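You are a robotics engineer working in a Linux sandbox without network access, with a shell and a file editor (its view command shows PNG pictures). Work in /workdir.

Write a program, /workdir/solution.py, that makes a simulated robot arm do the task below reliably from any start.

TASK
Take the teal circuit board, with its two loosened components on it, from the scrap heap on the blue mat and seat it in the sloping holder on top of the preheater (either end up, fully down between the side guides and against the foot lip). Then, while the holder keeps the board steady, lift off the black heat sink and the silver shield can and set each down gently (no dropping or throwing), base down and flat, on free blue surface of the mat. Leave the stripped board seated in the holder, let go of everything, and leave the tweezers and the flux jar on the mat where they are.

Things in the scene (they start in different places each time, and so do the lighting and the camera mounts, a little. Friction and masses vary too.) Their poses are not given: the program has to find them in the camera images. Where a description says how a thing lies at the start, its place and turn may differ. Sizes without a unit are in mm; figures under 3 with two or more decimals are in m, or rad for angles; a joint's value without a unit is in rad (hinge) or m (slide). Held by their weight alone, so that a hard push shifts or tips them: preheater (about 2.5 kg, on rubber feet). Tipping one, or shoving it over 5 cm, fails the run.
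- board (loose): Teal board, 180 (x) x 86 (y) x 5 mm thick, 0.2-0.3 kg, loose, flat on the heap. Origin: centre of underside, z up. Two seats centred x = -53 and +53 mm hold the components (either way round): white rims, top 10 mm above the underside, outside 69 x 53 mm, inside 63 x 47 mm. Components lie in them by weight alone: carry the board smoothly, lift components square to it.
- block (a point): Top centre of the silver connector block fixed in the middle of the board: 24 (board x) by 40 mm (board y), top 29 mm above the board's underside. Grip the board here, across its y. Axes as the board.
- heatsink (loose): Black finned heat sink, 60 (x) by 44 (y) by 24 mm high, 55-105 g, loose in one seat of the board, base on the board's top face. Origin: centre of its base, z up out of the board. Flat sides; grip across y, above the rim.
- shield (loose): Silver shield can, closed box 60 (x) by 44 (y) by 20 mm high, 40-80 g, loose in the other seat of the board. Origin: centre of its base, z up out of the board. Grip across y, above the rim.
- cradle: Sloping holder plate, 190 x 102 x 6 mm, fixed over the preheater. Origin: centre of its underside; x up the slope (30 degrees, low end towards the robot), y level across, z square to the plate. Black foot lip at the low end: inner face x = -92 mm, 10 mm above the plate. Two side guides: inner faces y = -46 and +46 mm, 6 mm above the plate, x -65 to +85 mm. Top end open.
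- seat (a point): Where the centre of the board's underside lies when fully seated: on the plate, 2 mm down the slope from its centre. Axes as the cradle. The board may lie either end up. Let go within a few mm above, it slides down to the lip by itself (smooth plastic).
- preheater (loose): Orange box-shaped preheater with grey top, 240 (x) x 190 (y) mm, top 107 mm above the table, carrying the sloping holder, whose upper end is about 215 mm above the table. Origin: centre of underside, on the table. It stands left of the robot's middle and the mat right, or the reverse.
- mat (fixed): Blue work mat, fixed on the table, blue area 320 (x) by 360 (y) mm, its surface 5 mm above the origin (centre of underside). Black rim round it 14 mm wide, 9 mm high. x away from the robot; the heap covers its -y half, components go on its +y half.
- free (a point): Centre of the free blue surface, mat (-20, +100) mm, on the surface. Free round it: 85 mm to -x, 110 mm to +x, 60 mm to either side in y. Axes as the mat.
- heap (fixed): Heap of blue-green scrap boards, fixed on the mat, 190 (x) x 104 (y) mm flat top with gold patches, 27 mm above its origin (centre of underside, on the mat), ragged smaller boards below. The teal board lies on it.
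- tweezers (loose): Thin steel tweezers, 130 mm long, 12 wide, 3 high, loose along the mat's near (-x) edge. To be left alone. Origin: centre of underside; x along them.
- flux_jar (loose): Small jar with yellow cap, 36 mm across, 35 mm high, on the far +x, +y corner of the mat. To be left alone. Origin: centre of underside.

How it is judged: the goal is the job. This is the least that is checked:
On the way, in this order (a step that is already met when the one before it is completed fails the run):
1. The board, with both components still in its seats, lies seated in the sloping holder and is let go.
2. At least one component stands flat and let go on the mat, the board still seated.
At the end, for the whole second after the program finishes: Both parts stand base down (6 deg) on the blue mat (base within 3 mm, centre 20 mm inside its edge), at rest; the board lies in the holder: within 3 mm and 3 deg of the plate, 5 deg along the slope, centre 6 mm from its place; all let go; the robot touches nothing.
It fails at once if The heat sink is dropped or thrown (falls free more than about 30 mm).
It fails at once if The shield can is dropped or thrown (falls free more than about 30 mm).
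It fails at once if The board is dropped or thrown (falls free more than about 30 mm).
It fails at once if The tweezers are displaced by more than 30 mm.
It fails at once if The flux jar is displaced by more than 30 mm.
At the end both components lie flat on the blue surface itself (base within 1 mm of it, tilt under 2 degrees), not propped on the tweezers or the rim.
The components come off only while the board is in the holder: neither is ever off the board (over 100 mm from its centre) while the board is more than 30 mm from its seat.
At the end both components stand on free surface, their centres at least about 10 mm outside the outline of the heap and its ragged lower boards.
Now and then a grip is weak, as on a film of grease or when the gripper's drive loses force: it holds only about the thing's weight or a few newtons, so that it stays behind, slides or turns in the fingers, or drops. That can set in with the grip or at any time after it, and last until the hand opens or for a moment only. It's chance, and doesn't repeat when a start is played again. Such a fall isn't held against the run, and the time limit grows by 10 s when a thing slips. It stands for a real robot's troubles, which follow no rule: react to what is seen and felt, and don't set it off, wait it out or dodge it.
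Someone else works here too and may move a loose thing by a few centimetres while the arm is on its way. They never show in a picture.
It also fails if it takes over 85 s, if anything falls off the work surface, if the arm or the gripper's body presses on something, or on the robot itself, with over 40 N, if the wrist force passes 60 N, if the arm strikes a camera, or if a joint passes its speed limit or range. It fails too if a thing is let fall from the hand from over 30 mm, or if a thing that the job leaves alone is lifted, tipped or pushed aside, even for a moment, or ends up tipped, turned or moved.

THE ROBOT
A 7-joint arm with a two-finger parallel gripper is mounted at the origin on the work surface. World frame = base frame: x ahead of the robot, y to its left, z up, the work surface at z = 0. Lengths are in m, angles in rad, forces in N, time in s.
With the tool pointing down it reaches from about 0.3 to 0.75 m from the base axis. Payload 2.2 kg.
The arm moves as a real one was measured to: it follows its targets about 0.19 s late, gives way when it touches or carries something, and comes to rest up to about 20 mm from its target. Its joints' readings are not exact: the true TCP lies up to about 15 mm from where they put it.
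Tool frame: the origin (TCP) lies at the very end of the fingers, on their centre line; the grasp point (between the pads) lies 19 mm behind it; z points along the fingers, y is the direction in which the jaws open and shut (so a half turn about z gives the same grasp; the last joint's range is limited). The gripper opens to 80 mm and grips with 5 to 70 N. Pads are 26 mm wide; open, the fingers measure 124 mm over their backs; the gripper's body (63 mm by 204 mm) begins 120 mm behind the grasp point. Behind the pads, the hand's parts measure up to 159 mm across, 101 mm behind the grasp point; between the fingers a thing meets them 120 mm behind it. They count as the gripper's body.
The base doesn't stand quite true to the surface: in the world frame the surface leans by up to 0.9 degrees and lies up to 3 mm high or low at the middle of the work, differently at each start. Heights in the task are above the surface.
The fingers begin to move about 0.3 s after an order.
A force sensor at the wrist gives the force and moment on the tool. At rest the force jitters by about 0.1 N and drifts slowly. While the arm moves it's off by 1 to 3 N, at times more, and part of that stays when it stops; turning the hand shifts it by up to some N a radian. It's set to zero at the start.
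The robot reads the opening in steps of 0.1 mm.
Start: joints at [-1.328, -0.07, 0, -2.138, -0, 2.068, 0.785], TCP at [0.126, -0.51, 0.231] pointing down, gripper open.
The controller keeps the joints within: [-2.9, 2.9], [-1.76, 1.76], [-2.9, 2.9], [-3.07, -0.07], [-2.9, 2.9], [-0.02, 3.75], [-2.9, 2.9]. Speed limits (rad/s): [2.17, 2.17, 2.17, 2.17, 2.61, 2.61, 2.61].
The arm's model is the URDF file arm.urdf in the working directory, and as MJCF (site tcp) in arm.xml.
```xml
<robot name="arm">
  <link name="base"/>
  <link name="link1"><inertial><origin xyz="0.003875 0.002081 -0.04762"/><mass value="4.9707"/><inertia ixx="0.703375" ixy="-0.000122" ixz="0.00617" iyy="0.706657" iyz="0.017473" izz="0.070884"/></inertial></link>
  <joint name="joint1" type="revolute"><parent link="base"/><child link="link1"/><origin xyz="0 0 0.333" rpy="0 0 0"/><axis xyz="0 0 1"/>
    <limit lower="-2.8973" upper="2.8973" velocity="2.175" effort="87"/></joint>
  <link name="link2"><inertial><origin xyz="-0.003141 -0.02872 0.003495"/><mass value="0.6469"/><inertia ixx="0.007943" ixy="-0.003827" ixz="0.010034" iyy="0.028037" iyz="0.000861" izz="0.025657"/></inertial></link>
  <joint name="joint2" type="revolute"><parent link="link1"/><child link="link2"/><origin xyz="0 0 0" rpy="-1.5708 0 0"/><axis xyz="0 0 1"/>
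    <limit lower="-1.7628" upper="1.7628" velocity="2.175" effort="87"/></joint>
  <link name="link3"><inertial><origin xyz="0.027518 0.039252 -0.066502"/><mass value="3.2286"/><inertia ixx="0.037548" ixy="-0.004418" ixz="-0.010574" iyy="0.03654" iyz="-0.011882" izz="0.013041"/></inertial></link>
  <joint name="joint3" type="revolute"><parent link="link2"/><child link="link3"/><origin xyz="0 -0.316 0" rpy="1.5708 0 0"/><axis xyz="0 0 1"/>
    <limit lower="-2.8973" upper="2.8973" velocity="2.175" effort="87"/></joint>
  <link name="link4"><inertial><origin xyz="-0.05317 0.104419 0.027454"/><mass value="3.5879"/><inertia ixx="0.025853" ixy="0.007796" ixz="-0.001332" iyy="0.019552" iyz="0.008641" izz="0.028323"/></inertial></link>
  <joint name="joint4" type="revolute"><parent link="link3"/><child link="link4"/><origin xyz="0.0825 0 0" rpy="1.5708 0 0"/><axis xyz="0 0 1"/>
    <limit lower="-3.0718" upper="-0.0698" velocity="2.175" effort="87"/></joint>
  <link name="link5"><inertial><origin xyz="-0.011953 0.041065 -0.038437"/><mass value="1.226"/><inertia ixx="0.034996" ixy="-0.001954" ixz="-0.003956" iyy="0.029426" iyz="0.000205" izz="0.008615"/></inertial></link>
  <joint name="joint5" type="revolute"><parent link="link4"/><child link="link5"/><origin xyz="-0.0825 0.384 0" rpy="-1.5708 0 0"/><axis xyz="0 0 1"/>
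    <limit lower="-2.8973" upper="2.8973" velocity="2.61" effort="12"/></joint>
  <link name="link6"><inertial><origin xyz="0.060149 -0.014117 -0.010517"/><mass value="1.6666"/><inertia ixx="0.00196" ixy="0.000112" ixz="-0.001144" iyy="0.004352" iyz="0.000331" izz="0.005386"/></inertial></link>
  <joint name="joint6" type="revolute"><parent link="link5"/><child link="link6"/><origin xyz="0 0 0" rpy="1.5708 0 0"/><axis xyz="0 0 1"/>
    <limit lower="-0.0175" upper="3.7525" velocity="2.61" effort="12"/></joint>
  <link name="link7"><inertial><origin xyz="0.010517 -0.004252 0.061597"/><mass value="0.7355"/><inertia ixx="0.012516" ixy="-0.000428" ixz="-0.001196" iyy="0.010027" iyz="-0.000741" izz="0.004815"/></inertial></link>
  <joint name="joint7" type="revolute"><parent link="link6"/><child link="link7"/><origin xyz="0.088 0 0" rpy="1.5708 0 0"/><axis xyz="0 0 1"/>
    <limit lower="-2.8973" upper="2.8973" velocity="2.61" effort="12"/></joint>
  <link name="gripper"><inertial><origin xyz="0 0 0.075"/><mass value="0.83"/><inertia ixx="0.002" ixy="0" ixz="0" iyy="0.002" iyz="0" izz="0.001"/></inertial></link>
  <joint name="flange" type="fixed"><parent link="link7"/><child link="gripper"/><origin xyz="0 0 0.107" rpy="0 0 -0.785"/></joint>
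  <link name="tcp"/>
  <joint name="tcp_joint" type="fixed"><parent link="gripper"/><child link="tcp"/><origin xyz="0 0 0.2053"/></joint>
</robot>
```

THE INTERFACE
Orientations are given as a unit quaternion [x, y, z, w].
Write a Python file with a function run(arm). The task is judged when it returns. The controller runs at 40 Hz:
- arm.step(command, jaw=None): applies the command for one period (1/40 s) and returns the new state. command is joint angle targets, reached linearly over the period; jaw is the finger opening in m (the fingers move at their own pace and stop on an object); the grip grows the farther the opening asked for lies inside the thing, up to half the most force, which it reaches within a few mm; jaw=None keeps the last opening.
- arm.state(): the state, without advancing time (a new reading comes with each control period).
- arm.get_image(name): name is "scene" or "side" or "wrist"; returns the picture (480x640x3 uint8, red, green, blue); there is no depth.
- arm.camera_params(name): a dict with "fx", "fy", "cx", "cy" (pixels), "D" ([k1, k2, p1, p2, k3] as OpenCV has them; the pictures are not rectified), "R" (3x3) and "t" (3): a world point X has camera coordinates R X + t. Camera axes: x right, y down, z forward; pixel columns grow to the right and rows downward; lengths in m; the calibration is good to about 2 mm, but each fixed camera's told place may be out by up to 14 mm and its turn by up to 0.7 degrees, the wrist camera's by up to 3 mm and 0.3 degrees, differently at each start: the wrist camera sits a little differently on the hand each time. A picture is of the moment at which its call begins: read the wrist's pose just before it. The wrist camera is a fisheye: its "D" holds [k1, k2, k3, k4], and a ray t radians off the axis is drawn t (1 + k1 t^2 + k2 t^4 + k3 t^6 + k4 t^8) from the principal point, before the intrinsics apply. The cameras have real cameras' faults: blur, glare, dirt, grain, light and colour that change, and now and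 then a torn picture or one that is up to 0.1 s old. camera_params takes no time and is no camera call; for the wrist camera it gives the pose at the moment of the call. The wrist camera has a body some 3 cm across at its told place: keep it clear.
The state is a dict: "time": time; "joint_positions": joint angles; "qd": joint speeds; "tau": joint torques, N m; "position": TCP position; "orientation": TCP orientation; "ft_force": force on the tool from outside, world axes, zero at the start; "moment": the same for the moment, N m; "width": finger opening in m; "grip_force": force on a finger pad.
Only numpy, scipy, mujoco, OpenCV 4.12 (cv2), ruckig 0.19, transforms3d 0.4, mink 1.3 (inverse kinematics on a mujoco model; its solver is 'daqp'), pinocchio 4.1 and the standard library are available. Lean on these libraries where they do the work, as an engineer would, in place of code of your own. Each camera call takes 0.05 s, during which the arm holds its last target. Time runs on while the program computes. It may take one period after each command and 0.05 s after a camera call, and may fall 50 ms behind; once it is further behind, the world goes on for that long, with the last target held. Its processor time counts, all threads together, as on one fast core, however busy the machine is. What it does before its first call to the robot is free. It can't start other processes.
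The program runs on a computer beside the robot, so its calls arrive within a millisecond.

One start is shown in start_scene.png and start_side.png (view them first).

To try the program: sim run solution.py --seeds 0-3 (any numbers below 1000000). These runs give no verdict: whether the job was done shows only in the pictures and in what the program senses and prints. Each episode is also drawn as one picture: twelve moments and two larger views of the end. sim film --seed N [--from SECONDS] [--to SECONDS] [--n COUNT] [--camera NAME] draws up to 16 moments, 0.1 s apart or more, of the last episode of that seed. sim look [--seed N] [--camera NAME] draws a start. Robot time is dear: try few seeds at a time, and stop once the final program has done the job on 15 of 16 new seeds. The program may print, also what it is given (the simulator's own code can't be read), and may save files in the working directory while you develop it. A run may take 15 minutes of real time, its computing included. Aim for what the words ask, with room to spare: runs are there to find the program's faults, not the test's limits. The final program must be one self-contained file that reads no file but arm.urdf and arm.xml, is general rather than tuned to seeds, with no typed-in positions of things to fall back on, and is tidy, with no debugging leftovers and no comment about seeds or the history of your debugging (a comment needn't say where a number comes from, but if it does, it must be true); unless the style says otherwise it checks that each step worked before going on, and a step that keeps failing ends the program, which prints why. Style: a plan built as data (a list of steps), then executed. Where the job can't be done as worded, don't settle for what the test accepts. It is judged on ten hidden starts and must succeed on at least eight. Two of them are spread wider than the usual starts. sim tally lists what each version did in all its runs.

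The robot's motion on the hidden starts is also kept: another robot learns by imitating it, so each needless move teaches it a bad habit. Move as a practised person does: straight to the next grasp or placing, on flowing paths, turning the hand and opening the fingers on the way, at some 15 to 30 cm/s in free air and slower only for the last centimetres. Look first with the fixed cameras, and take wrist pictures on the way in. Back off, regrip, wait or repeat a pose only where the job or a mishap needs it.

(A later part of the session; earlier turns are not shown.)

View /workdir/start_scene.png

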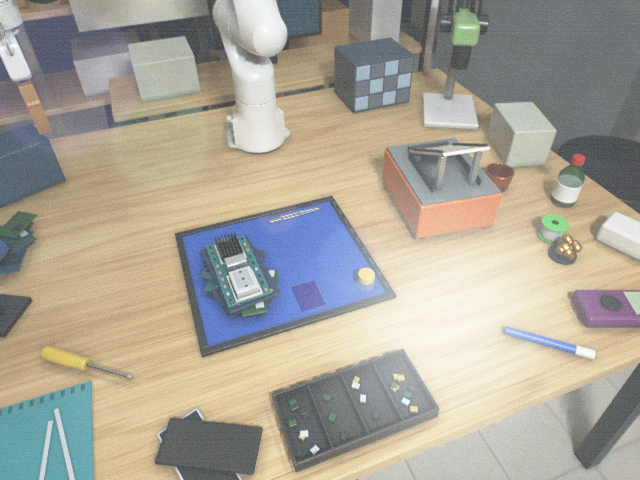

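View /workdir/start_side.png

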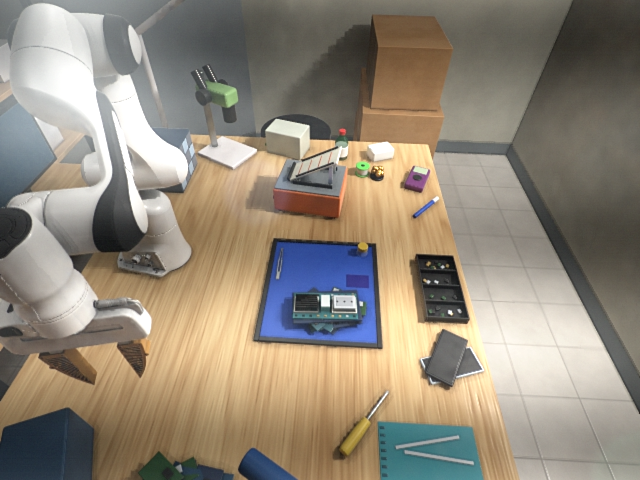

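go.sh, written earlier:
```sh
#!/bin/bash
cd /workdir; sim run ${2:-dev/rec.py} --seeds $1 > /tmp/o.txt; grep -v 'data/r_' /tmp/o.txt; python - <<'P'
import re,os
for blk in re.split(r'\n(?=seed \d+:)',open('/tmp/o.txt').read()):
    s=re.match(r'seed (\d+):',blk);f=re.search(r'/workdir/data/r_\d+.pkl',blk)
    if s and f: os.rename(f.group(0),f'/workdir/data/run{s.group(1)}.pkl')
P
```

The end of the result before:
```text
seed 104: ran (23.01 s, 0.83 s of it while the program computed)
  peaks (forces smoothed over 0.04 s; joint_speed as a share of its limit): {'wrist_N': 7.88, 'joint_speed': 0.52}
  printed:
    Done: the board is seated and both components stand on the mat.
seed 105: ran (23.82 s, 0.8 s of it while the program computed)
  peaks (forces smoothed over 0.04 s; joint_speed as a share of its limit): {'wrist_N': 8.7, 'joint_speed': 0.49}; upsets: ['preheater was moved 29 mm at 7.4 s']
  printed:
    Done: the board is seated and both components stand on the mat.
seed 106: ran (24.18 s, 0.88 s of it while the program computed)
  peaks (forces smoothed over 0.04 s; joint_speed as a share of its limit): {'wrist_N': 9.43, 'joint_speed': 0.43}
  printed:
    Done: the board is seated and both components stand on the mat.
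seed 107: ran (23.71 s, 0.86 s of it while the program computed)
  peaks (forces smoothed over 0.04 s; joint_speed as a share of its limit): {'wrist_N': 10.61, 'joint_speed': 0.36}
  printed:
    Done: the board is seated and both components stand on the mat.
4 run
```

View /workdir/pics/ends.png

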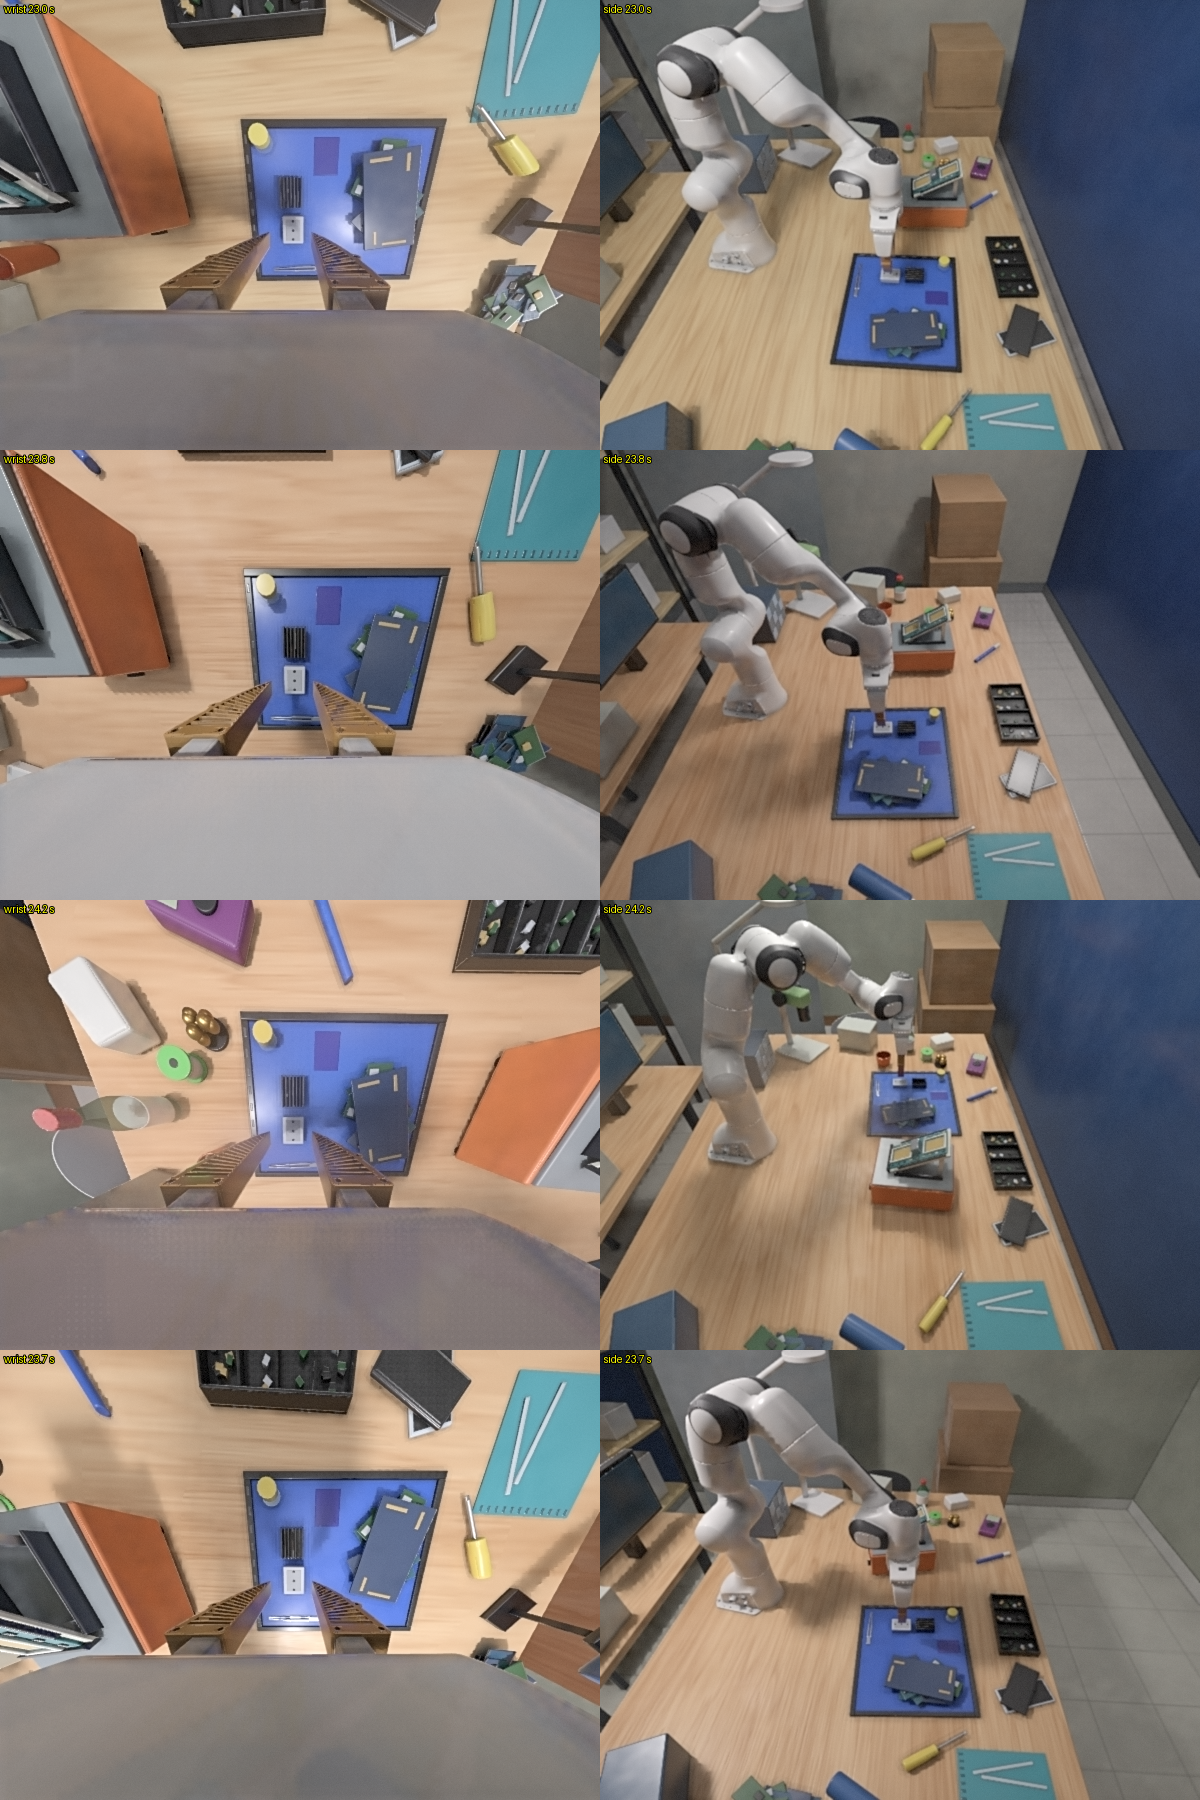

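```bash
cd /workdir && sim run solution.py --seeds 108-111 | grep -v drawn; python dev/ends.py 108 109 110 111
```

View /workdir/pics/ends.png

```text
seed 108: ran (25.62 s, 0.9 s of it while the program computed)
  peaks (forces smoothed over 0.04 s; joint_speed as a share of its limit): {'wrist_N': 11.41, 'joint_speed': 0.83}; upsets: ['preheater was moved 27 mm at 6.9 s']
  printed:
    8.3 s: the holder has been moved
    Done: the board is seated and both components stand on the mat.
seed 109: ran (25.7 s, 0.82 s of it while the program computed)
  peaks (forces smoothed over 0.04 s; joint_speed as a share of its limit): {'wrist_N': 11.77, 'joint_speed': 0.41}
  printed:
    Done: the board is seated and both components stand on the mat.
seed 110: ran (25.95 s, 0.8 s of it while the program computed)
  peaks (forces smoothed over 0.04 s; joint_speed as a share of its limit): {'wrist_N': 6.93, 'joint_speed': 0.48}
  printed:
    19.0 s: the grip gave way
    Done: the board is seated and both components stand on the mat.
seed 111: ran (21.74 s, 0.89 s of it while the program computed)
  peaks (forces smoothed over 0.04 s; joint_speed as a share of its limit): {'wrist_N': 7.66, 'joint_speed': 0.36}
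  printed:
    Done: the board is seated and both components stand on the mat.
4 run
```

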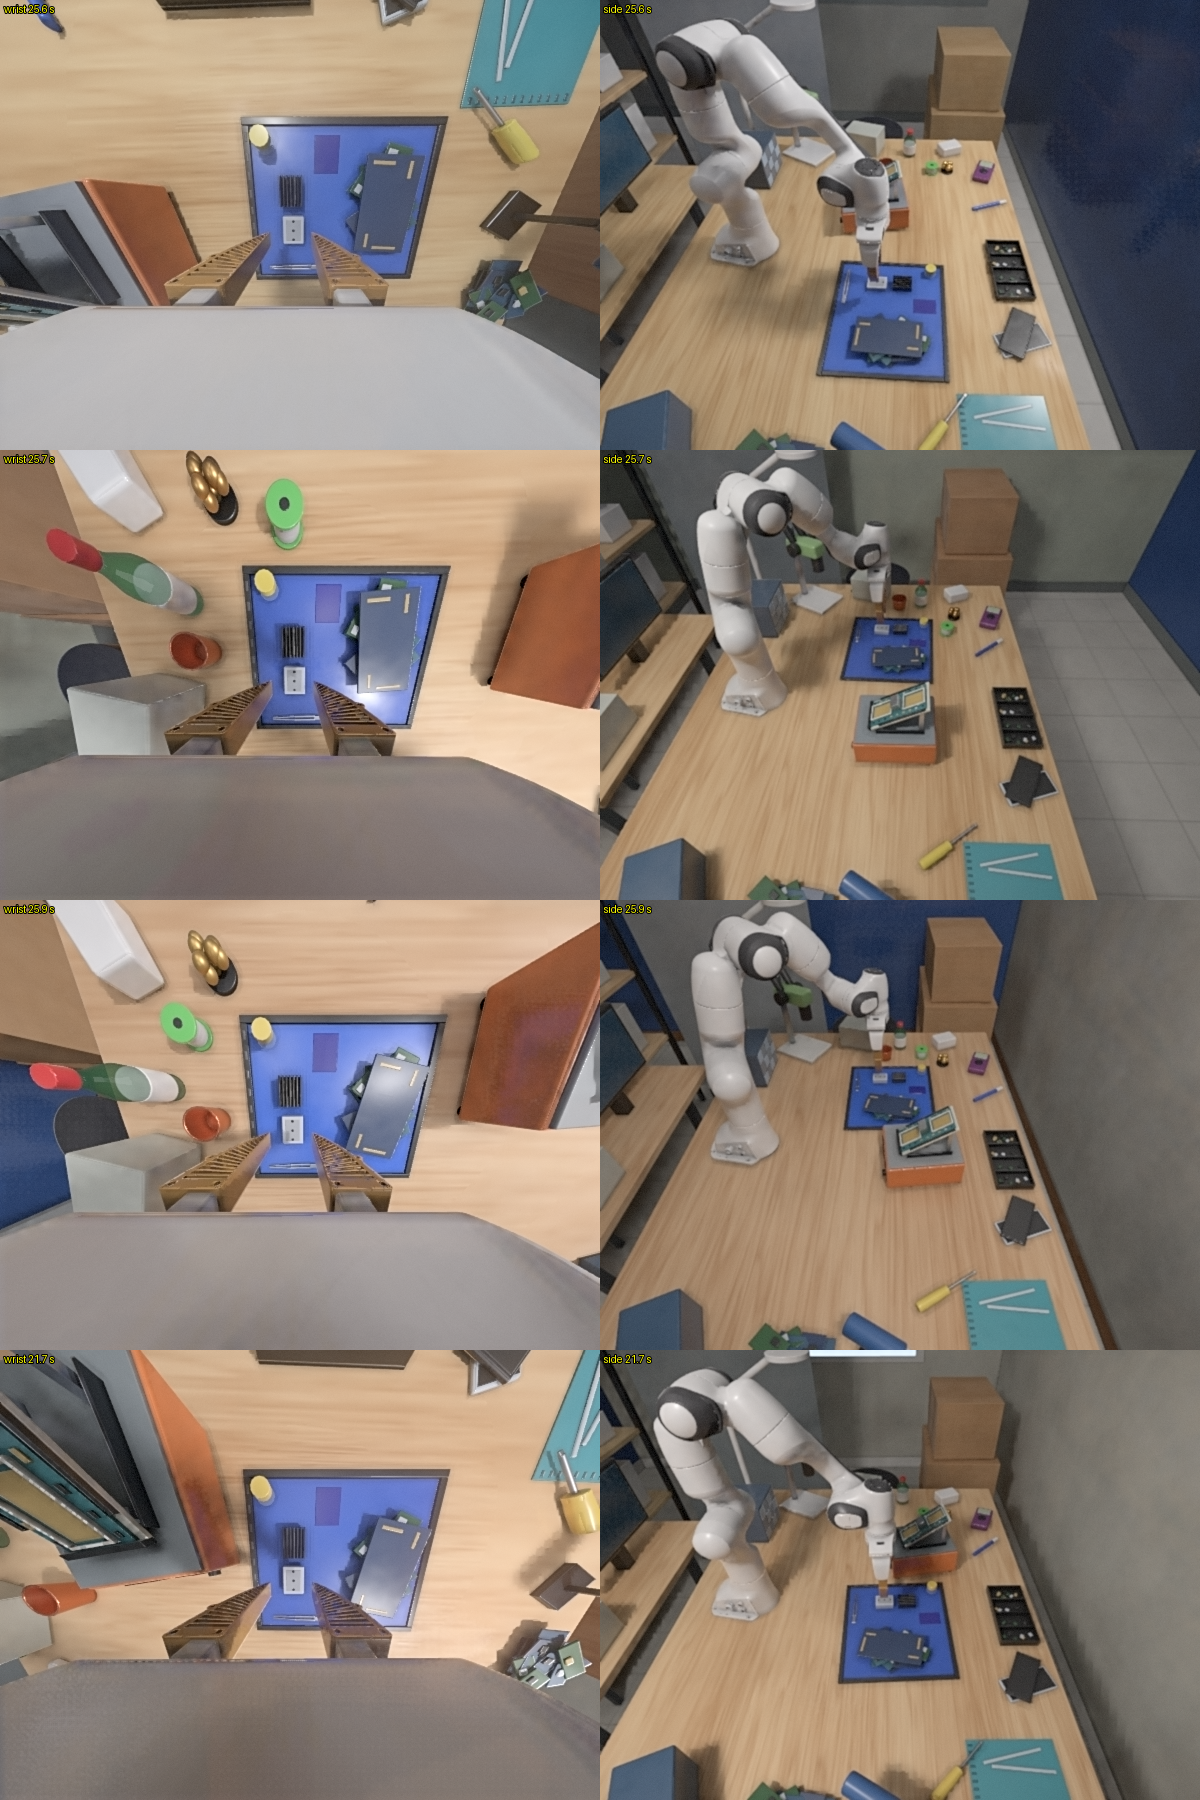

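```bash
cd /workdir && export OMP_NUM_THREADS=1; dev/go.sh 108; cat dev/kin.py; python - <<'P'
import pickle,numpy as np
np.set_printoptions(precision=2,suppress=True,linewidth=220)
S=pickle.load(open('/workdir/data/run108.pkl','rb'))['steps']
for i,s in enumerate(S):
    m=np.abs(s['qd']/np.array([2.17]*4+[2.61]*3)).max()
    if i%8==0 and s['time']>5 or m>.55: print('%.2f'%s['time'],s['joint_positions'],np.array(s['qd']),s['position'],(s['lead'][:3]-s['position'])*1e3,'%.2f'%m)
P
```

```text
seed 108: ran (25.27 s, 1.09 s of it while the program computed)
  peaks (forces smoothed over 0.04 s; joint_speed as a share of its limit): {'wrist_N': 11.82, 'joint_speed': 0.84}; upsets: ['preheater was moved 27 mm at 6.8 s']
  printed:
    8.1 s: the holder has been moved
    Done: the board is seated and both components stand on the mat.
seed 108 drawn, picture: /workdir/pics/film_55_108.png
1 run
from util import *
import solution as S
class Fake:
    def __init__(s): s.q=np.array([-1.328,-.07,0,-2.138,0,2.068,.785]);s.t=0;s.Q=[];s.h=None
    def state(s): return dict(time=s.t,joint_positions=s.q)
rng=np.random.default_rng(1);np.set_printoptions(precision=2)
for k in range(30):
    j=Job();h=j.hand;f=Fake();h.arm=f;h.hold(f.q);Q=[];E=[];P=[]
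    def cmd(): f.t+=PERIOD;Q.append(h.ik.q);P.append(matrix(h.WINDOW@np.array(h.trail)));E.append(np.linalg.norm(h.ik.get_transform_frame_to_world('tcp','site').translation()-P[-1][:3,3]))
    h.command=cmd;sg=rng.choice([-1,1])
    hx,hy,hyaw=rng.choice([390,430,550,680]),sg*rng.uniform(130,360),rng.uniform(-18,18);mx,my=rng.uniform(380,640),hy-sg*rng.uniform(330,560);my=np.clip(my,-320,320)
    H=shift(hx,hy,165,hyaw);M=shift(mx,my,0,rng.uniform(-8,8));B=M@shift(10,-85,32,rng.uniform(-30,30));ob=dict(holder=H,mat=M,heap=B);G=shift(z=12)
    def tr(goal,held=None,v=FAST):
        mv=HAND_OUTLINE if not held else np.r_[HAND_OUTLINE,apply(inv(G),OUTLINES[held])];n=len(P)
        h.follow(arch(matrix(h.lead),goal@shift(z=45),mv,ob),v);c=clearance(np.array(P[n+20:]),mv,ob).min() if len(P)>n+20 else 1;h.follow([numbers(goal)],NEAR);[h.advance() for _ in range(20)];C.append(c*1e3)
    C=[];tr(B@G);h.withdraw(30,NEAR);tr(H@SLOPE@G,'board',CARRY);ob['board']=H@SLOPE
    h.follow([numbers(H@SLOPE@shift(-53,0,14))],.12);[h.advance() for _ in range(20)];h.withdraw(30,NEAR);tr(M@shift(35,100,14),'shield');h.withdraw(35,.18)
    tr(H@SLOPE@shift(53,0,14));h.withdraw(30,NEAR);tr(M@shift(-45,100,14),'shield')
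    Q=np.array(Q);print(np.round([hx,hy,hyaw,mx,my]),'v',abs(np.diff(Q,axis=0)).max(0)*40,'q4 %.2f q6 %.2f q7 %.2f err %.1f zmax %.2f'%(Q[:,3].min(),Q[:,5].max(),abs(Q[:,6]).max(),max(E)*1e3,max(p[2,3] for p in P)),np.round(C),'%.1f'%f.t)
5.17 [-0.36 -0.1  -0.14 -2.44  0.07  2.45  0.26] [ 0.2  -0.59  0.05 -0.52 -0.    0.14  0.17] [ 0.45 -0.23  0.15] [-10.72  65.89  22.68] 0.27
5.42 [-0.31 -0.25 -0.12 -2.57  0.07  2.48  0.31] [ 0.21 -0.55  0.09 -0.45 -0.    0.09  0.22] [ 0.44 -0.19  0.17] [-10.99  67.83  19.11] 0.26
5.67 [-0.25 -0.39 -0.09 -2.68  0.07  2.51  0.38] [ 0.23 -0.54  0.14 -0.4  -0.    0.05  0.27] [ 0.43 -0.13  0.18] [-11.03  68.51  16.86] 0.25
5.92 [-0.18 -0.53 -0.05 -2.78  0.08  2.53  0.46] [ 0.28 -0.53  0.2  -0.36  0.03  0.05  0.34] [ 0.42 -0.08  0.19] [-10.53  70.12  14.74] 0.24
6.17 [-0.11 -0.65  0.01 -2.86  0.1   2.54  0.55] [ 0.33 -0.46  0.27 -0.29  0.11  0.06  0.4 ] [ 0.42 -0.03  0.2 ] [-9.88 63.57 13.7 ] 0.21
6.37 [-0.04 -0.73  0.06 -2.91  0.12  2.55  0.62] [ 0.34 -0.39  0.24 -0.24  0.09  0.1   0.33] [0.41 0.01 0.21] [-8.43 54.49 13.6 ] 0.18
6.62 [ 0.04 -0.82  0.1  -2.97  0.13  2.59  0.68] [ 0.34 -0.32  0.21 -0.21  0.07  0.18  0.26] [0.4  0.05 0.22] [-9.89 68.6   8.16] 0.16
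6.87 [ 0.12 -0.88  0.19 -3.01  0.16  2.63  0.79] [ 0.35 -0.1   0.46 -0.1   0.11  0.22  0.56] [0.39 0.09 0.23] [-11.16  74.35  -1.05] 0.22
7.12 [ 0.15 -0.88  0.37 -3.01  0.28  2.68  0.86] [0.2  0.14 0.52 0.03 0.   0.21 0.68] [0.39 0.15 0.23] [-17.43  28.83 -16.11] 0.26
7.37 [ 0.21 -0.85  0.46 -3.02  0.31  2.72  0.97] [-0.33 -0.13  0.87  0.01  1.78 -0.16 -0.99] [0.37 0.18 0.22] [  7.05  -7.95 -10.3 ] 0.68
7.39 [ 0.19 -0.86  0.48 -3.02  0.35  2.71  0.94] [-0.53 -0.23  1.06  0.01  1.96 -0.2  -1.26] [0.37 0.19 0.22] [10.67 -9.25 -9.88] 0.75
7.42 [ 0.18 -0.87  0.51 -3.02  0.4   2.71  0.9 ] [-0.7  -0.31  1.19  0.01  2.07 -0.25 -1.39] [0.37 0.19 0.22] [13.87 -9.62 -9.66] 0.79
7.44 [ 0.16 -0.87  0.54 -3.02  0.46  2.7   0.87] [-0.82 -0.38  1.26  0.02  2.12 -0.3  -1.47] [0.37 0.19 0.21] [16.7  -9.17 -9.54] 0.81
7.47 [ 0.14 -0.88  0.57 -3.02  0.51  2.69  0.83] [-0.91 -0.43  1.29  0.02  2.05 -0.33 -1.49] [0.37 0.19 0.21] [19.11 -7.99 -9.54] 0.78
7.54 [ 0.07 -0.92  0.66 -3.02  0.65  2.67  0.73] [-0.94 -0.45  1.16  0.02  1.62 -0.28 -1.22] [0.37 0.18 0.21] [25.3   0.58 -9.47] 0.62
7.62 [ 0.01 -0.95  0.73 -3.01  0.72  2.65  0.67] [-0.5  -0.14  0.41  0.01 -0.23  0.07  0.05] [0.37 0.17 0.21] [ 27.83  10.65 -10.91] 0.23
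7.87 [ 0.01 -0.81  0.68 -2.98  0.6   2.76  0.74] [ 0.06  0.74 -0.22  0.21 -0.22  0.43  0.12] [0.4  0.18 0.21] [  5.14   6.46 -12.41] 0.34
8.12 [ 0.03 -0.71  0.64 -2.96  0.54  2.83  0.78] [ 0.17  0.11 -0.14 -0.03 -0.22  0.08  0.18] [0.4  0.19 0.2 ] [ 0.2  -3.79 -3.93] 0.09
8.32 [ 0.05 -0.7   0.61 -2.97  0.5   2.83  0.81] [ 0.03 -0.04 -0.07 -0.03 -0.11 -0.    0.07] [0.4  0.19 0.2 ] [-12.73  -6.93  25.04] 0.04
8.57 [ 0.08 -0.78  0.58 -2.98  0.45  2.77  0.84] [ 0.2  -0.51 -0.22 -0.06 -0.23 -0.43  0.16] [0.39 0.18 0.21] [-23.38  -3.87  -0.85] 0.23
8.82 [ 0.15 -0.88  0.52 -3.02  0.4   2.7   0.89] [ 0.23 -0.11 -0.1  -0.19 -0.08 -0.01  0.14] [0.37 0.18 0.22] [ 17.26   2.15 -15.59] 0.11
8.87 [ 0.15 -0.88  0.54 -3.02  0.46  2.7   0.87] [-0.36 -0.08  0.85 -0.03  1.93 -0.04 -1.13] [0.37 0.18 0.21] [ 24.36   0.76 -13.9 ] 0.74
8.89 [ 0.14 -0.88  0.57 -3.02  0.5   2.7   0.84] [-0.53 -0.05  1.04  0.01  1.99  0.03 -1.29] [0.37 0.18 0.21] [ 27.35  -0.61 -12.79] 0.76
8.92 [ 0.12 -0.88  0.59 -3.02  0.55  2.7   0.81] [-0.53  0.04  0.96  0.03  1.55  0.08 -1.07] [0.37 0.18 0.21] [ 29.72  -1.49 -11.64] 0.60
9.07 [ 0.07 -0.84  0.64 -3.01  0.57  2.74  0.79] [-0.28  0.44 -0.    0.18 -0.24  0.34  0.  ] [0.38 0.18 0.21] [20.66  3.44 -7.63] 0.20
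9.32 [ 0.05 -0.73  0.61 -2.97  0.48  2.82  0.82] [ 0.05  0.32 -0.16  0.06 -0.27  0.21  0.17] [0.4  0.18 0.2 ] [-0.88  1.86 -5.71] 0.15
9.52 [ 0.07 -0.7   0.58 -2.97  0.44  2.84  0.85] [ 0.14  0.05 -0.15 -0.01 -0.22  0.    0.17] [0.4  0.18 0.2 ] [ 1.12 -2.04 -5.45] 0.09
9.77 [ 0.09 -0.69  0.55 -2.98  0.39  2.86  0.88] [ 0.03  0.09 -0.08 -0.04 -0.2   0.15  0.13] [0.4  0.18 0.2 ] [  3.11  -0.87 -10.71] 0.08
10.02 [ 0.1  -0.66  0.54 -2.98  0.35  2.89  0.91] [ 0.03  0.15 -0.06 -0.01 -0.18  0.15  0.13] [0.4  0.18 0.19] [  3.09   1.   -11.33] 0.07
10.27 [ 0.1  -0.62  0.53 -2.99  0.31  2.93  0.94] [ 0.    0.12 -0.05 -0.   -0.15  0.15  0.11] [0.41 0.18 0.18] [  2.75   0.26 -11.81] 0.06
10.52 [ 0.1  -0.61  0.52 -2.99  0.28  2.95  0.96] [ 0.05 -0.   -0.06 -0.   -0.08 -0.01  0.07] [0.41 0.18 0.18] [-1.4  -0.56 -8.4 ] 0.03
10.72 [ 0.11 -0.61  0.5  -2.99  0.26  2.95  0.97] [ 0.04  0.01 -0.07 -0.   -0.11 -0.    0.07] [0.41 0.18 0.18] [-1.19 -0.71 -8.4 ] 0.04
10.97 [ 0.12 -0.61  0.49 -2.99  0.24  2.95  0.99] [ 0.04  0.   -0.03  0.   -0.    0.   -0.  ] [0.41 0.18 0.19] [-8.11 -1.86 -5.32] 0.02
11.17 [ 0.13 -0.61  0.48 -2.99  0.23  2.95  1.  ] [ 0.09 -0.05 -0.05 -0.11 -0.1   0.    0.11] [0.41 0.18 0.18] [-25.61  -5.28 -14.21] 0.05
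11.34 [ 0.14 -0.64  0.5  -3.01  0.27  2.95  0.99] [-0.3  -0.19  0.9  -0.    1.93 -0.28 -1.11] [0.4  0.19 0.18] [-35.83  -9.64 -22.04] 0.74
11.37 [ 0.13 -0.64  0.52 -3.01  0.32  2.94  0.96] [-0.45 -0.24  1.11 -0.    2.07 -0.31 -1.3 ] [0.4  0.19 0.18] [-36.37 -10.36 -22.07] 0.79
11.39 [ 0.12 -0.65  0.55 -3.01  0.38  2.93  0.93] [-0.54 -0.27  1.24  0.    2.14 -0.34 -1.33] [0.4  0.19 0.18] [-36.83 -10.86 -21.91] 0.82
11.42 [ 0.1  -0.65  0.58 -3.01  0.43  2.92  0.89] [-0.61 -0.31  1.32  0.    2.15 -0.37 -1.34] [0.39 0.19 0.18] [-36.68 -11.06 -21.28] 0.82
11.44 [ 0.09 -0.66  0.62 -3.01  0.48  2.91  0.86] [-0.65 -0.35  1.35  0.    2.05 -0.4  -1.28] [0.39 0.19 0.17] [-34.45 -10.74 -19.41] 0.78
11.67 [-0.02 -0.76  0.84 -3.01  0.76  2.83  0.7 ] [-0.34 -0.43  0.78  0.01  1.61 -0.42 -0.72] [0.38 0.18 0.17] [-21.73  -4.81 -11.58] 0.62
11.69 [-0.03 -0.77  0.86 -3.01  0.8   2.82  0.68] [-0.41 -0.51  0.96  0.02  2.06 -0.55 -1.12] [0.38 0.18 0.17] [-19.77  -5.37 -10.42] 0.79
11.72 [-0.04 -0.78  0.88 -3.01  0.86  2.8   0.65] [-0.47 -0.59  1.05  0.01  2.17 -0.62 -1.27] [0.37 0.18 0.16] [-17.4   -6.03  -8.78] 0.83
11.79 [-0.08 -0.83  0.97 -3.01  1.02  2.75  0.55] [-0.56 -0.83  1.12 -0.    1.97 -0.78 -1.21] [0.37 0.18 0.16] [-10.97  -7.5   -4.23] 0.75
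11.82 [-0.1  -0.86  0.99 -3.01  1.06  2.73  0.52] [-0.55 -0.87  1.05  0.    1.62 -0.76 -1.02] [0.37 0.18 0.16] [-9.31 -7.69 -3.08] 0.62
11.89 [-0.14 -0.93  1.07 -3.01  1.17  2.67  0.46] [-0.58 -1.08  0.98  0.    1.5  -1.02 -0.8 ] [0.36 0.18 0.16] [-6.41 -6.94 -1.62] 0.58
11.92 [-0.15 -0.95  1.09 -3.01  1.2   2.64  0.44] [-0.62 -1.17  1.01  0.    1.51 -1.25 -0.76] [0.36 0.18 0.16] [-4.8  -6.84 -0.27] 0.58
11.94 [-0.17 -0.98  1.12 -3.01  1.24  2.61  0.43] [-0.66 -1.23  1.05  0.    1.51 -1.47 -0.7 ] [0.36 0.18 0.15] [-2.48 -6.86  2.14] 0.58
11.97 [-0.19 -1.02  1.14 -3.01  1.28  2.57  0.41] [-0.68 -1.28  1.06  0.    1.51 -1.56 -0.67] [0.36 0.18 0.15] [ 0.21 -7.01  5.32] 0.60
11.99 [-0.2  -1.05  1.17 -3.01  1.32  2.53  0.39] [-0.7  -1.31  1.04  0.    1.5  -1.48 -0.68] [0.35 0.18 0.15] [ 2.45 -7.07  8.44] 0.60
12.07 [-0.25 -1.15  1.23 -3.01  1.41  2.43  0.35] [-0.48 -1.44  0.6   0.    0.85 -1.38 -0.32] [0.35 0.18 0.14] [ 3.24 -6.59 11.2 ] 0.66
12.09 [-0.26 -1.19  1.25 -3.01  1.43  2.4   0.34] [-0.44 -1.43  0.51  0.    0.64 -1.3  -0.18] [0.35 0.18 0.14] [ 3.1  -6.14 10.57] 0.66
12.12 [-0.27 -1.22  1.26 -3.01  1.45  2.37  0.34] [-0.4  -1.41  0.45 -0.    0.46 -1.04 -0.12] [0.35 0.18 0.15] [ 2.18 -5.    9.06] 0.65
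12.14 [-0.28 -1.26  1.27 -3.01  1.46  2.34  0.34] [-0.4  -1.4   0.43  0.    0.62 -1.32 -0.08] [0.35 0.18 0.15] [ 1.26 -3.89  7.59] 0.65
12.17 [-0.29 -1.29  1.28 -3.01  1.48  2.3   0.33] [-0.42 -1.39  0.44  0.    0.68 -1.57 -0.09] [0.35 0.18 0.15] [ 1.69 -3.92  7.58] 0.64
12.19 [-0.3  -1.33  1.29 -3.01  1.49  2.26  0.33] [-0.42 -1.38  0.45 -0.    0.67 -1.63 -0.09] [0.35 0.18 0.15] [ 2.9  -4.29  8.64] 0.64
12.22 [-0.31 -1.36  1.3  -3.01  1.51  2.22  0.33] [-0.42 -1.37  0.46  0.    0.67 -1.64 -0.07] [0.35 0.18 0.14] [ 4.27 -4.72 10.12] 0.63
12.24 [-0.32 -1.39  1.32 -3.01  1.53  2.18  0.33] [-0.42 -1.36  0.46 -0.    0.67 -1.63 -0.06] [0.35 0.18 0.14] [ 5.67 -5.16 11.8 ] 0.63
12.27 [-0.33 -1.43  1.33 -3.01  1.54  2.14  0.33] [-0.41 -1.38  0.43  0.    0.64 -1.48 -0.07] [0.35 0.18 0.14] [ 6.7  -5.4  13.24] 0.64
12.47 [-0.36 -1.6   1.36 -3.01  1.58  2.05  0.33] [ 0.01 -0.2   0.    0.   -0.   -0.   -0.  ] [0.36 0.17 0.16] [-8.18  3.34 -6.74] 0.09
12.67 [-0.36 -1.6   1.36 -3.01  1.58  2.05  0.33] [ 0.03  0.07  0.   -0.   -0.01  0.02 -0.  ] [0.36 0.17 0.16] [-7.32  1.97 -6.25] 0.03
12.87 [-0.36 -1.59  1.36 -3.01  1.58  2.05  0.33] [-0.    0.04 -0.02 -0.    0.    0.    0.  ] [0.36 0.17 0.16] [-5.72  0.44 -4.36] 0.02
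13.12 [-0.35 -1.59  1.35 -3.01  1.57  2.05  0.33] [ 0.11  0.13 -0.11  0.   -0.14  0.22  0.  ] [0.36 0.18 0.16] [-4.86 -1.03  7.07] 0.09
13.32 [-0.32 -1.51  1.31 -3.01  1.53  2.14  0.33] [-0.19 -0.16  0.02 -0.    0.21 -0.73  0.  ] [0.36 0.18 0.17] [-13.86  -5.49  15.38] 0.28
13.57 [-0.38 -1.66  1.29 -3.01  1.52  1.94  0.34] [ 0.01 -0.45 -0.34  0.01 -0.56 -0.47  0.07] [0.35 0.17 0.17] [ 11.   -39.08  38.52] 0.21
13.77 [-0.4  -1.69  1.17 -3.    1.39  1.92  0.32] [-0.34  0.51 -0.88  0.22 -0.92  0.27 -0.24] [0.35 0.16 0.2 ] [ 34.17 -73.6   11.12] 0.40
13.94 [-0.5  -1.52  1.02 -2.95  1.23  2.02  0.24] [-0.78  1.22 -0.69  0.32 -0.78  0.56 -0.61] [0.37 0.13 0.23] [ 37.33 -81.58 -14.39] 0.56
13.97 [-0.52 -1.48  1.01 -2.94  1.21  2.03  0.23] [-0.81  1.25 -0.63  0.33 -0.75  0.55 -0.61] [0.38 0.12 0.23] [ 37.03 -80.66 -16.28] 0.58
13.99 [-0.54 -1.45  0.99 -2.93  1.19  2.04  0.21] [-0.83  1.28 -0.58  0.34 -0.72  0.54 -0.6 ] [0.38 0.11 0.23] [ 36.71 -79.51 -17.75] 0.59
14.02 [-0.56 -1.42  0.98 -2.92  1.17  2.06  0.2 ] [-0.85  1.3  -0.53  0.36 -0.7   0.52 -0.58] [0.38 0.11 0.23] [ 36.39 -78.22 -18.98] 0.60
14.04 [-0.59 -1.39  0.96 -2.91  1.16  2.07  0.18] [-0.85  1.31 -0.48  0.37 -0.69  0.5  -0.56] [0.38 0.1  0.23] [ 36.14 -76.81 -19.99] 0.60
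14.07 [-0.61 -1.36  0.95 -2.9   1.14  2.08  0.17] [-0.85  1.32 -0.44  0.39 -0.68  0.48 -0.52] [0.39 0.09 0.23] [ 35.95 -75.43 -20.69] 0.61
14.09 [-0.63 -1.32  0.94 -2.89  1.12  2.09  0.15] [-0.84  1.33 -0.4   0.41 -0.68  0.46 -0.48] [0.39 0.08 0.23] [ 35.84 -74.16 -21.15] 0.61
14.12 [-0.65 -1.29  0.93 -2.88  1.11  2.1   0.14] [-0.82  1.34 -0.36  0.43 -0.68  0.44 -0.44] [0.39 0.08 0.23] [ 35.81 -72.99 -21.66] 0.62
14.14 [-0.67 -1.26  0.92 -2.87  1.09  2.12  0.13] [-0.8   1.35 -0.32  0.44 -0.68  0.43 -0.4 ] [0.4  0.07 0.23] [ 35.88 -72.03 -21.94] 0.62
14.22 [-0.73 -1.15  0.9  -2.84  1.04  2.15  0.11] [-0.71  1.37 -0.23  0.47 -0.7   0.41 -0.25] [0.41 0.05 0.22] [ 41.87 -72.99 -18.27] 0.63
14.24 [-0.74 -1.12  0.9  -2.82  1.02  2.16  0.1 ] [-0.67  1.37 -0.2   0.46 -0.61  0.36 -0.21] [0.41 0.05 0.22] [ 44.05 -74.13 -16.74] 0.63
14.27 [-0.76 -1.09  0.89 -2.81  1.01  2.16  0.1 ] [-0.61  1.33 -0.17  0.43 -0.49  0.33 -0.21] [0.41 0.04 0.22] [ 46.32 -76.19 -14.96] 0.61
14.29 [-0.77 -1.05  0.89 -2.8   0.99  2.17  0.09] [-0.58  1.33 -0.16  0.44 -0.68  0.38 -0.15] [0.41 0.04 0.22] [ 48.16 -78.03 -13.82] 0.61
14.32 [-0.79 -1.02  0.89 -2.79  0.97  2.18  0.09] [-0.57  1.34 -0.14  0.46 -0.81  0.45 -0.07] [0.41 0.03 0.21] [ 49.02 -78.67 -13.56] 0.62
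14.34 [-0.8  -0.99  0.88 -2.78  0.95  2.2   0.09] [-0.57  1.34 -0.13  0.49 -0.84  0.47 -0.02] [0.42 0.03 0.21] [ 49.64 -78.92 -13.5 ] 0.62
14.37 [-0.82 -0.95  0.88 -2.77  0.93  2.21  0.09] [-0.57  1.33 -0.12  0.51 -0.86  0.48 -0.  ] [0.42 0.02 0.21] [ 49.91 -79.03 -13.98] 0.61
14.39 [-0.83 -0.92  0.88 -2.75  0.91  2.22  0.09] [-0.58  1.32 -0.1   0.54 -0.88  0.48 -0.  ] [0.42 0.02 0.21] [ 49.64 -78.93 -15.01] 0.61
14.42 [-0.85 -0.89  0.87 -2.74  0.89  2.23  0.09] [-0.59  1.31 -0.09  0.56 -0.89  0.48  0.  ] [0.43 0.01 0.21] [ 49.04 -78.7  -16.31] 0.60
14.49 [-0.89 -0.79  0.87 -2.69  0.82  2.27  0.09] [-0.66  1.26  0.01  0.64 -0.9   0.41  0.11] [ 0.44 -0.01  0.2 ] [ 44.67 -78.36 -23.  ] 0.58
14.52 [-0.91 -0.76  0.87 -2.68  0.8   2.28  0.1 ] [-0.65  1.22  0.02  0.63 -0.78  0.37  0.1 ] [ 0.44 -0.01  0.2 ] [ 43.15 -78.13 -25.21] 0.56
14.67 [-1.01 -0.59  0.89 -2.59  0.66  2.32  0.13] [-0.74  1.13  0.22  0.61 -1.09  0.3   0.4 ] [ 0.46 -0.05  0.2 ] [ 35.79 -72.35 -41.7 ] 0.52
14.87 [-1.15 -0.36  0.95 -2.48  0.45  2.38  0.23] [-0.74  1.2   0.39  0.51 -1.4   0.24  0.75] [ 0.49 -0.09  0.18] [ 27.15 -56.32 -63.66] 0.55
14.89 [-1.17 -0.33  0.96 -2.46  0.41  2.38  0.25] [-0.78  1.25  0.46  0.52 -1.5   0.25  0.88] [ 0.49 -0.1   0.17] [ 26.58 -53.32 -66.05] 0.58
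14.92 [-1.19 -0.3   0.97 -2.45  0.37  2.39  0.27] [-0.83  1.31  0.53  0.53 -1.59  0.24  0.96] [ 0.49 -0.11  0.17] [ 25.54 -49.58 -68.73] 0.61
14.94 [-1.21 -0.26  0.99 -2.44  0.33  2.39  0.29] [-0.96  1.33  0.67  0.53 -1.64  0.22  1.02] [ 0.49 -0.11  0.17] [ 24.49 -45.9  -71.16] 0.63
14.97 [-1.24 -0.23  1.   -2.42  0.29  2.4   0.32] [-1.15  1.33  0.87  0.53 -1.64  0.2   1.05] [ 0.49 -0.12  0.16] [ 23.38 -42.34 -73.4 ] 0.63
15.04 [-1.35 -0.13  1.09 -2.39  0.17  2.42  0.4 ] [-1.53  1.32  1.3   0.34 -1.56  0.24  1.01] [ 0.5  -0.13  0.15] [ 18.85 -31.37 -79.91] 0.70
15.07 [-1.38 -0.1   1.12 -2.38  0.13  2.42  0.42] [-1.41  1.27  1.19  0.25 -1.35  0.26  0.89] [ 0.5  -0.13  0.14] [ 17.92 -28.25 -77.04] 0.65
15.09 [-1.42 -0.07  1.15 -2.38  0.1   2.43  0.44] [-1.2   1.19  0.98  0.19 -1.07  0.27  0.69] [ 0.5  -0.13  0.14] [ 16.94 -26.15 -74.68] 0.55
15.12 [-1.45 -0.04  1.18 -2.37  0.07  2.43  0.46] [-1.35  1.15  1.13  0.11 -1.38  0.29  0.81] [ 0.5  -0.14  0.13] [ 16.41 -24.19 -72.64] 0.62
15.14 [-1.48 -0.01  1.2  -2.37  0.03  2.44  0.48] [-1.13  1.11  0.9  -0.02 -1.57  0.36  0.97] [ 0.5  -0.14  0.13] [ 16.56 -21.45 -70.55] 0.60
15.17 [-1.5   0.02  1.21 -2.37 -0.01  2.45  0.51] [-0.11  1.14 -0.17  0.02 -1.6   0.34  0.98] [ 0.5  -0.14  0.12] [ 16.89 -18.23 -68.65] 0.61
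15.19 [-1.49  0.05  1.2  -2.37 -0.05  2.46  0.53] [ 0.73  1.15 -1.03  0.16 -1.6   0.28  0.97] [ 0.5  -0.15  0.12] [ 16.5  -14.71 -67.16] 0.61
15.22 [-1.46  0.08  1.16 -2.36 -0.09  2.47  0.55] [ 1.18  1.15 -1.48  0.31 -1.61  0.2   0.96] [ 0.5  -0.15  0.12] [ 15.27 -10.63 -65.95] 0.68
15.24 [-1.43  0.1   1.13 -2.35 -0.13  2.47  0.58] [ 1.36  1.15 -1.63  0.44 -1.59  0.12  0.97] [ 0.5  -0.15  0.11] [ 13.24  -6.34 -64.77] 0.75
15.27 [-1.4   0.13  1.08 -2.34 -0.17  2.47  0.6 ] [ 1.46  1.16 -1.68  0.55 -1.55  0.03  0.98] [ 0.51 -0.16  0.11] [ 10.64  -2.16 -63.39] 0.77
15.29 [-1.36  0.16  1.04 -2.33 -0.2   2.47  0.63] [ 1.57  1.15 -1.72  0.62 -1.52  0.01  0.99] [ 0.51 -0.16  0.1 ] [  7.61   1.74 -61.59] 0.79
15.32 [-1.32  0.19  1.   -2.31 -0.24  2.47  0.65] [ 1.65  1.13 -1.74  0.67 -1.49  0.    1.01] [ 0.51 -0.17  0.1 ] [  4.12   5.26 -59.23] 0.80
15.34 [-1.27  0.22  0.96 -2.29 -0.28  2.47  0.68] [ 1.7   1.09 -1.7   0.69 -1.47 -0.06  1.06] [ 0.52 -0.17  0.09] [  0.52   8.26 -56.22] 0.78
15.37 [-1.23  0.24  0.91 -2.28 -0.31  2.47  0.71] [ 1.7   1.03 -1.6   0.67 -1.46 -0.12  1.15] [ 0.52 -0.17  0.09] [ -2.78  10.33 -52.62] 0.78
15.39 [-1.19  0.27  0.88 -2.26 -0.35  2.47  0.73] [ 1.68  0.92 -1.51  0.56 -1.34 -0.06  1.13] [ 0.52 -0.17  0.08] [ -5.44  11.54 -48.38] 0.77
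15.42 [-1.15  0.29  0.84 -2.25 -0.38  2.47  0.76] [ 1.46  0.75 -1.29  0.35 -0.92  0.06  0.87] [ 0.53 -0.17  0.08] [ -7.52  11.36 -43.81] 0.67
15.57 [-1.02  0.35  0.72 -2.26 -0.39  2.51  0.78] [ 0.54  0.15 -0.57 -0.17  0.13  0.3  -0.1 ] [ 0.52 -0.15  0.04] [ -2.45  -7.04 -12.75] 0.26
15.77 [-0.93  0.35  0.62 -2.27 -0.37  2.55  0.75] [ 0.4  -0.02 -0.49 -0.    0.14  0.18 -0.16] [ 0.52 -0.16  0.02] [ 2.06 -2.62 -3.69] 0.22
15.97 [-0.85  0.34  0.53 -2.27 -0.34  2.57  0.73] [ 0.48 -0.07 -0.43  0.    0.13  0.06 -0.05] [ 0.52 -0.16  0.02] [0.83 1.53 4.46] 0.22
16.17 [-0.78  0.33  0.47 -2.28 -0.3   2.58  0.71] [ 0.28 -0.06 -0.27 -0.01  0.21 -0.   -0.14] [ 0.52 -0.16  0.02] [-0.76 -1.9   1.97] 0.13
16.37 [-0.72  0.32  0.41 -2.28 -0.26  2.58  0.68] [ 0.3  -0.03 -0.31 -0.    0.19  0.03 -0.14] [ 0.52 -0.16  0.02] [0.13 0.73 0.33] 0.14
16.62 [-0.68  0.31  0.37 -2.28 -0.24  2.58  0.67] [ 0.23 -0.07 -0.23 -0.01  0.25 -0.01 -0.18] [ 0.52 -0.16  0.02] [-0.68  1.22 48.91] 0.11
16.82 [-0.63  0.26  0.33 -2.28 -0.17  2.55  0.62] [ 0.2  -0.47 -0.15 -0.08  0.43 -0.25 -0.33] [ 0.52 -0.16  0.04] [-7.24 23.26 77.8 ] 0.22
17.02 [-0.61  0.13  0.32 -2.33 -0.07  2.52  0.54] [-0.16 -0.82  0.29 -0.39  0.5  -0.08 -0.37] [ 0.52 -0.15  0.09] [-15.81  51.23  69.03] 0.38
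17.22 [-0.66 -0.05  0.42 -2.42  0.06  2.51  0.46] [ 0.53 -0.89 -0.29 -0.53  0.65 -0.   -0.37] [ 0.51 -0.12  0.13] [-19.75  67.36  51.91] 0.41
17.42 [-0.47 -0.21  0.29 -2.53  0.15  2.52  0.43] [ 0.99 -0.73 -0.57 -0.5   0.3   0.1   0.03] [ 0.49 -0.08  0.16] [-18.37  73.42  45.7 ] 0.46
17.62 [-0.33 -0.35  0.24 -2.62  0.21  2.54  0.46] [ 0.52 -0.71 -0.06 -0.42  0.22  0.08  0.17] [ 0.48 -0.04  0.19] [-21.72  76.8   37.4 ] 0.33
17.82 [-0.23 -0.49  0.24 -2.7   0.24  2.56  0.5 ] [ 0.51 -0.65  0.06 -0.4   0.14  0.11  0.32] [0.47 0.   0.22] [-23.14  82.37  28.42] 0.30
18.07 [-0.1  -0.63  0.27 -2.79  0.27  2.6   0.6 ] [ 0.5  -0.49  0.19 -0.31  0.09  0.22  0.46] [0.45 0.06 0.24] [-22.73  86.09  17.3 ] 0.23
18.32 [ 0.02 -0.73  0.34 -2.86  0.29  2.66  0.74] [ 0.39 -0.25  0.38 -0.19  0.05  0.27  0.61] [0.44 0.13 0.25] [-11.86  61.99 -16.32] 0.24
18.57 [ 0.08 -0.72  0.45 -2.88  0.29  2.73  0.89] [ 0.06  0.27  0.29 -0.01 -0.08  0.31  0.39] [0.42 0.18 0.24] [ 18.33  10.58 -27.51] 0.15
18.82 [ 0.07 -0.62  0.47 -2.87  0.24  2.83  0.93] [-0.08  0.43 -0.    0.06 -0.13  0.31  0.01] [0.43 0.19 0.22] [ 11.76   3.09 -13.51] 0.20
19.02 [ 0.06 -0.55  0.47 -2.86  0.21  2.88  0.95] [-0.04  0.21 -0.    0.05 -0.16  0.15  0.12] [0.44 0.19 0.21] [ 2.05  1.69 -2.3 ] 0.10
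19.22 [ 0.06 -0.54  0.46 -2.86  0.18  2.89  0.97] [ 0.04  0.02 -0.07  0.   -0.1   0.    0.06] [0.45 0.19 0.21] [0.   0.89 0.84] 0.04
19.42 [ 0.07 -0.54  0.45 -2.86  0.17  2.89  0.98] [ 0.05  0.   -0.05  0.   -0.09  0.    0.07] [0.45 0.19 0.21] [-0.03  0.55  0.23] 0.03
19.67 [ 0.08 -0.53  0.44 -2.86  0.15  2.89  0.99] [ 0.02 -0.01 -0.03 -0.   -0.01 -0.    0.  ] [0.45 0.19 0.21] [-9.38 -1.81 14.7 ] 0.02
19.92 [ 0.1  -0.57  0.42 -2.86  0.15  2.86  0.99] [ 0.15 -0.26 -0.13 -0.02 -0.   -0.26 -0.  ] [0.44 0.19 0.22] [-11.91 -26.6   26.06] 0.12
20.17 [ 0.14 -0.65  0.35 -2.86  0.14  2.75  0.98] [ 0.06 -0.32 -0.35  0.02 -0.04 -0.41 -0.18] [0.43 0.18 0.24] [ -2.13 -80.45   8.5 ] 0.16
20.42 [ 0.12 -0.7   0.21 -2.83  0.11  2.6   0.87] [-0.2  -0.03 -0.6   0.13 -0.13 -0.49 -0.51] [0.43 0.12 0.25] [  0.53 -89.13  -9.76] 0.28
20.67 [ 0.05 -0.67  0.08 -2.79  0.06  2.49  0.75] [-0.29  0.25 -0.48  0.21 -0.2  -0.34 -0.44] [0.43 0.05 0.24] [  4.35 -86.66 -22.79] 0.22
20.87 [ 0.   -0.6  -0.   -2.75  0.03  2.44  0.68] [-0.27  0.45 -0.42  0.29 -0.2  -0.23 -0.38] [0.43 0.   0.23] [  0.98 -82.24 -36.02] 0.21
21.12 [-0.06 -0.48 -0.09 -2.68 -0.01  2.41  0.59] [-0.23  0.57 -0.32  0.25 -0.16 -0.03 -0.27] [ 0.43 -0.06  0.21] [ -3.08 -70.48 -55.47] 0.26
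21.37 [-0.11 -0.32 -0.16 -2.61 -0.04  2.42  0.53] [-0.13  0.71 -0.24  0.26 -0.04  0.1  -0.23] [ 0.43 -0.11  0.17] [ -2.74 -44.77 -78.15] 0.33
21.62 [-0.09 -0.13 -0.25 -2.56 -0.04  2.47  0.49] [-0.02  0.74 -0.17  0.09  0.14  0.45 -0.22] [ 0.43 -0.15  0.11] [ -3.54  -9.84 -63.89] 0.34
21.87 [-0.1   0.01 -0.26 -2.57  0.01  2.6   0.44] [-0.07  0.36  0.09 -0.06  0.2   0.41 -0.15] [ 0.43 -0.16  0.06] [ -0.26   0.27 -31.19] 0.17
22.07 [-0.12  0.07 -0.24 -2.57  0.04  2.66  0.41] [-0.07  0.22  0.08  0.    0.12  0.22 -0.09] [ 0.43 -0.16  0.04] [ -0.02  -0.67 -16.34] 0.10
22.27 [-0.13  0.1  -0.22 -2.57  0.06  2.69  0.4 ] [-0.06  0.1   0.06  0.    0.06  0.11 -0.05] [ 0.43 -0.16  0.03] [ -0.13   0.5  -10.99] 0.05
22.47 [-0.14  0.12 -0.21 -2.57  0.06  2.71  0.39] [-0.05  0.08  0.07 -0.    0.03  0.08 -0.02] [ 0.43 -0.16  0.02] [  0.02   0.32 -10.79] 0.04
22.67 [-0.15  0.12 -0.2  -2.57  0.07  2.72  0.39] [-0.05 -0.    0.04 -0.   -0.   -0.    0.  ] [ 0.43 -0.16  0.02] [-1.28  0.29 -2.49] 0.02
22.87 [-0.15  0.12 -0.19 -2.57  0.07  2.72  0.39] [-0.03 -0.    0.03 -0.   -0.   -0.    0.  ] [ 0.43 -0.16  0.02] [-1.29  0.27 -2.5 ] 0.02
23.12 [-0.16  0.12 -0.19 -2.57  0.07  2.72  0.39] [-0.01 -0.    0.01  0.    0.    0.    0.  ] [ 0.43 -0.16  0.02] [-0.53 -0.11 18.08] 0.00
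23.32 [-0.16  0.11 -0.19 -2.57  0.06  2.72  0.39] [-0.02 -0.16 -0.    0.   -0.11 -0.15  0.08] [ 0.43 -0.16  0.02] [-2.04  0.72 50.  ] 0.07
23.52 [-0.16  0.05 -0.19 -2.57  0.03  2.65  0.42] [-0.01 -0.46 -0.02  0.01 -0.2  -0.48  0.15] [ 0.43 -0.16  0.04] [-1.46  0.28 33.09] 0.21
23.72 [-0.17 -0.03 -0.19 -2.57 -0.    2.57  0.44] [-0.02 -0.22  0.    0.02 -0.06 -0.23  0.04] [ 0.43 -0.16  0.07] [-0.16 -0.19  5.51] 0.10
23.92 [-0.17 -0.05 -0.19 -2.57 -0.    2.55  0.44] [-0.  0.  0. -0.  0. -0. -0.] [ 0.43 -0.16  0.08] [-0.04 -0.48 -0.75] 0.00
```

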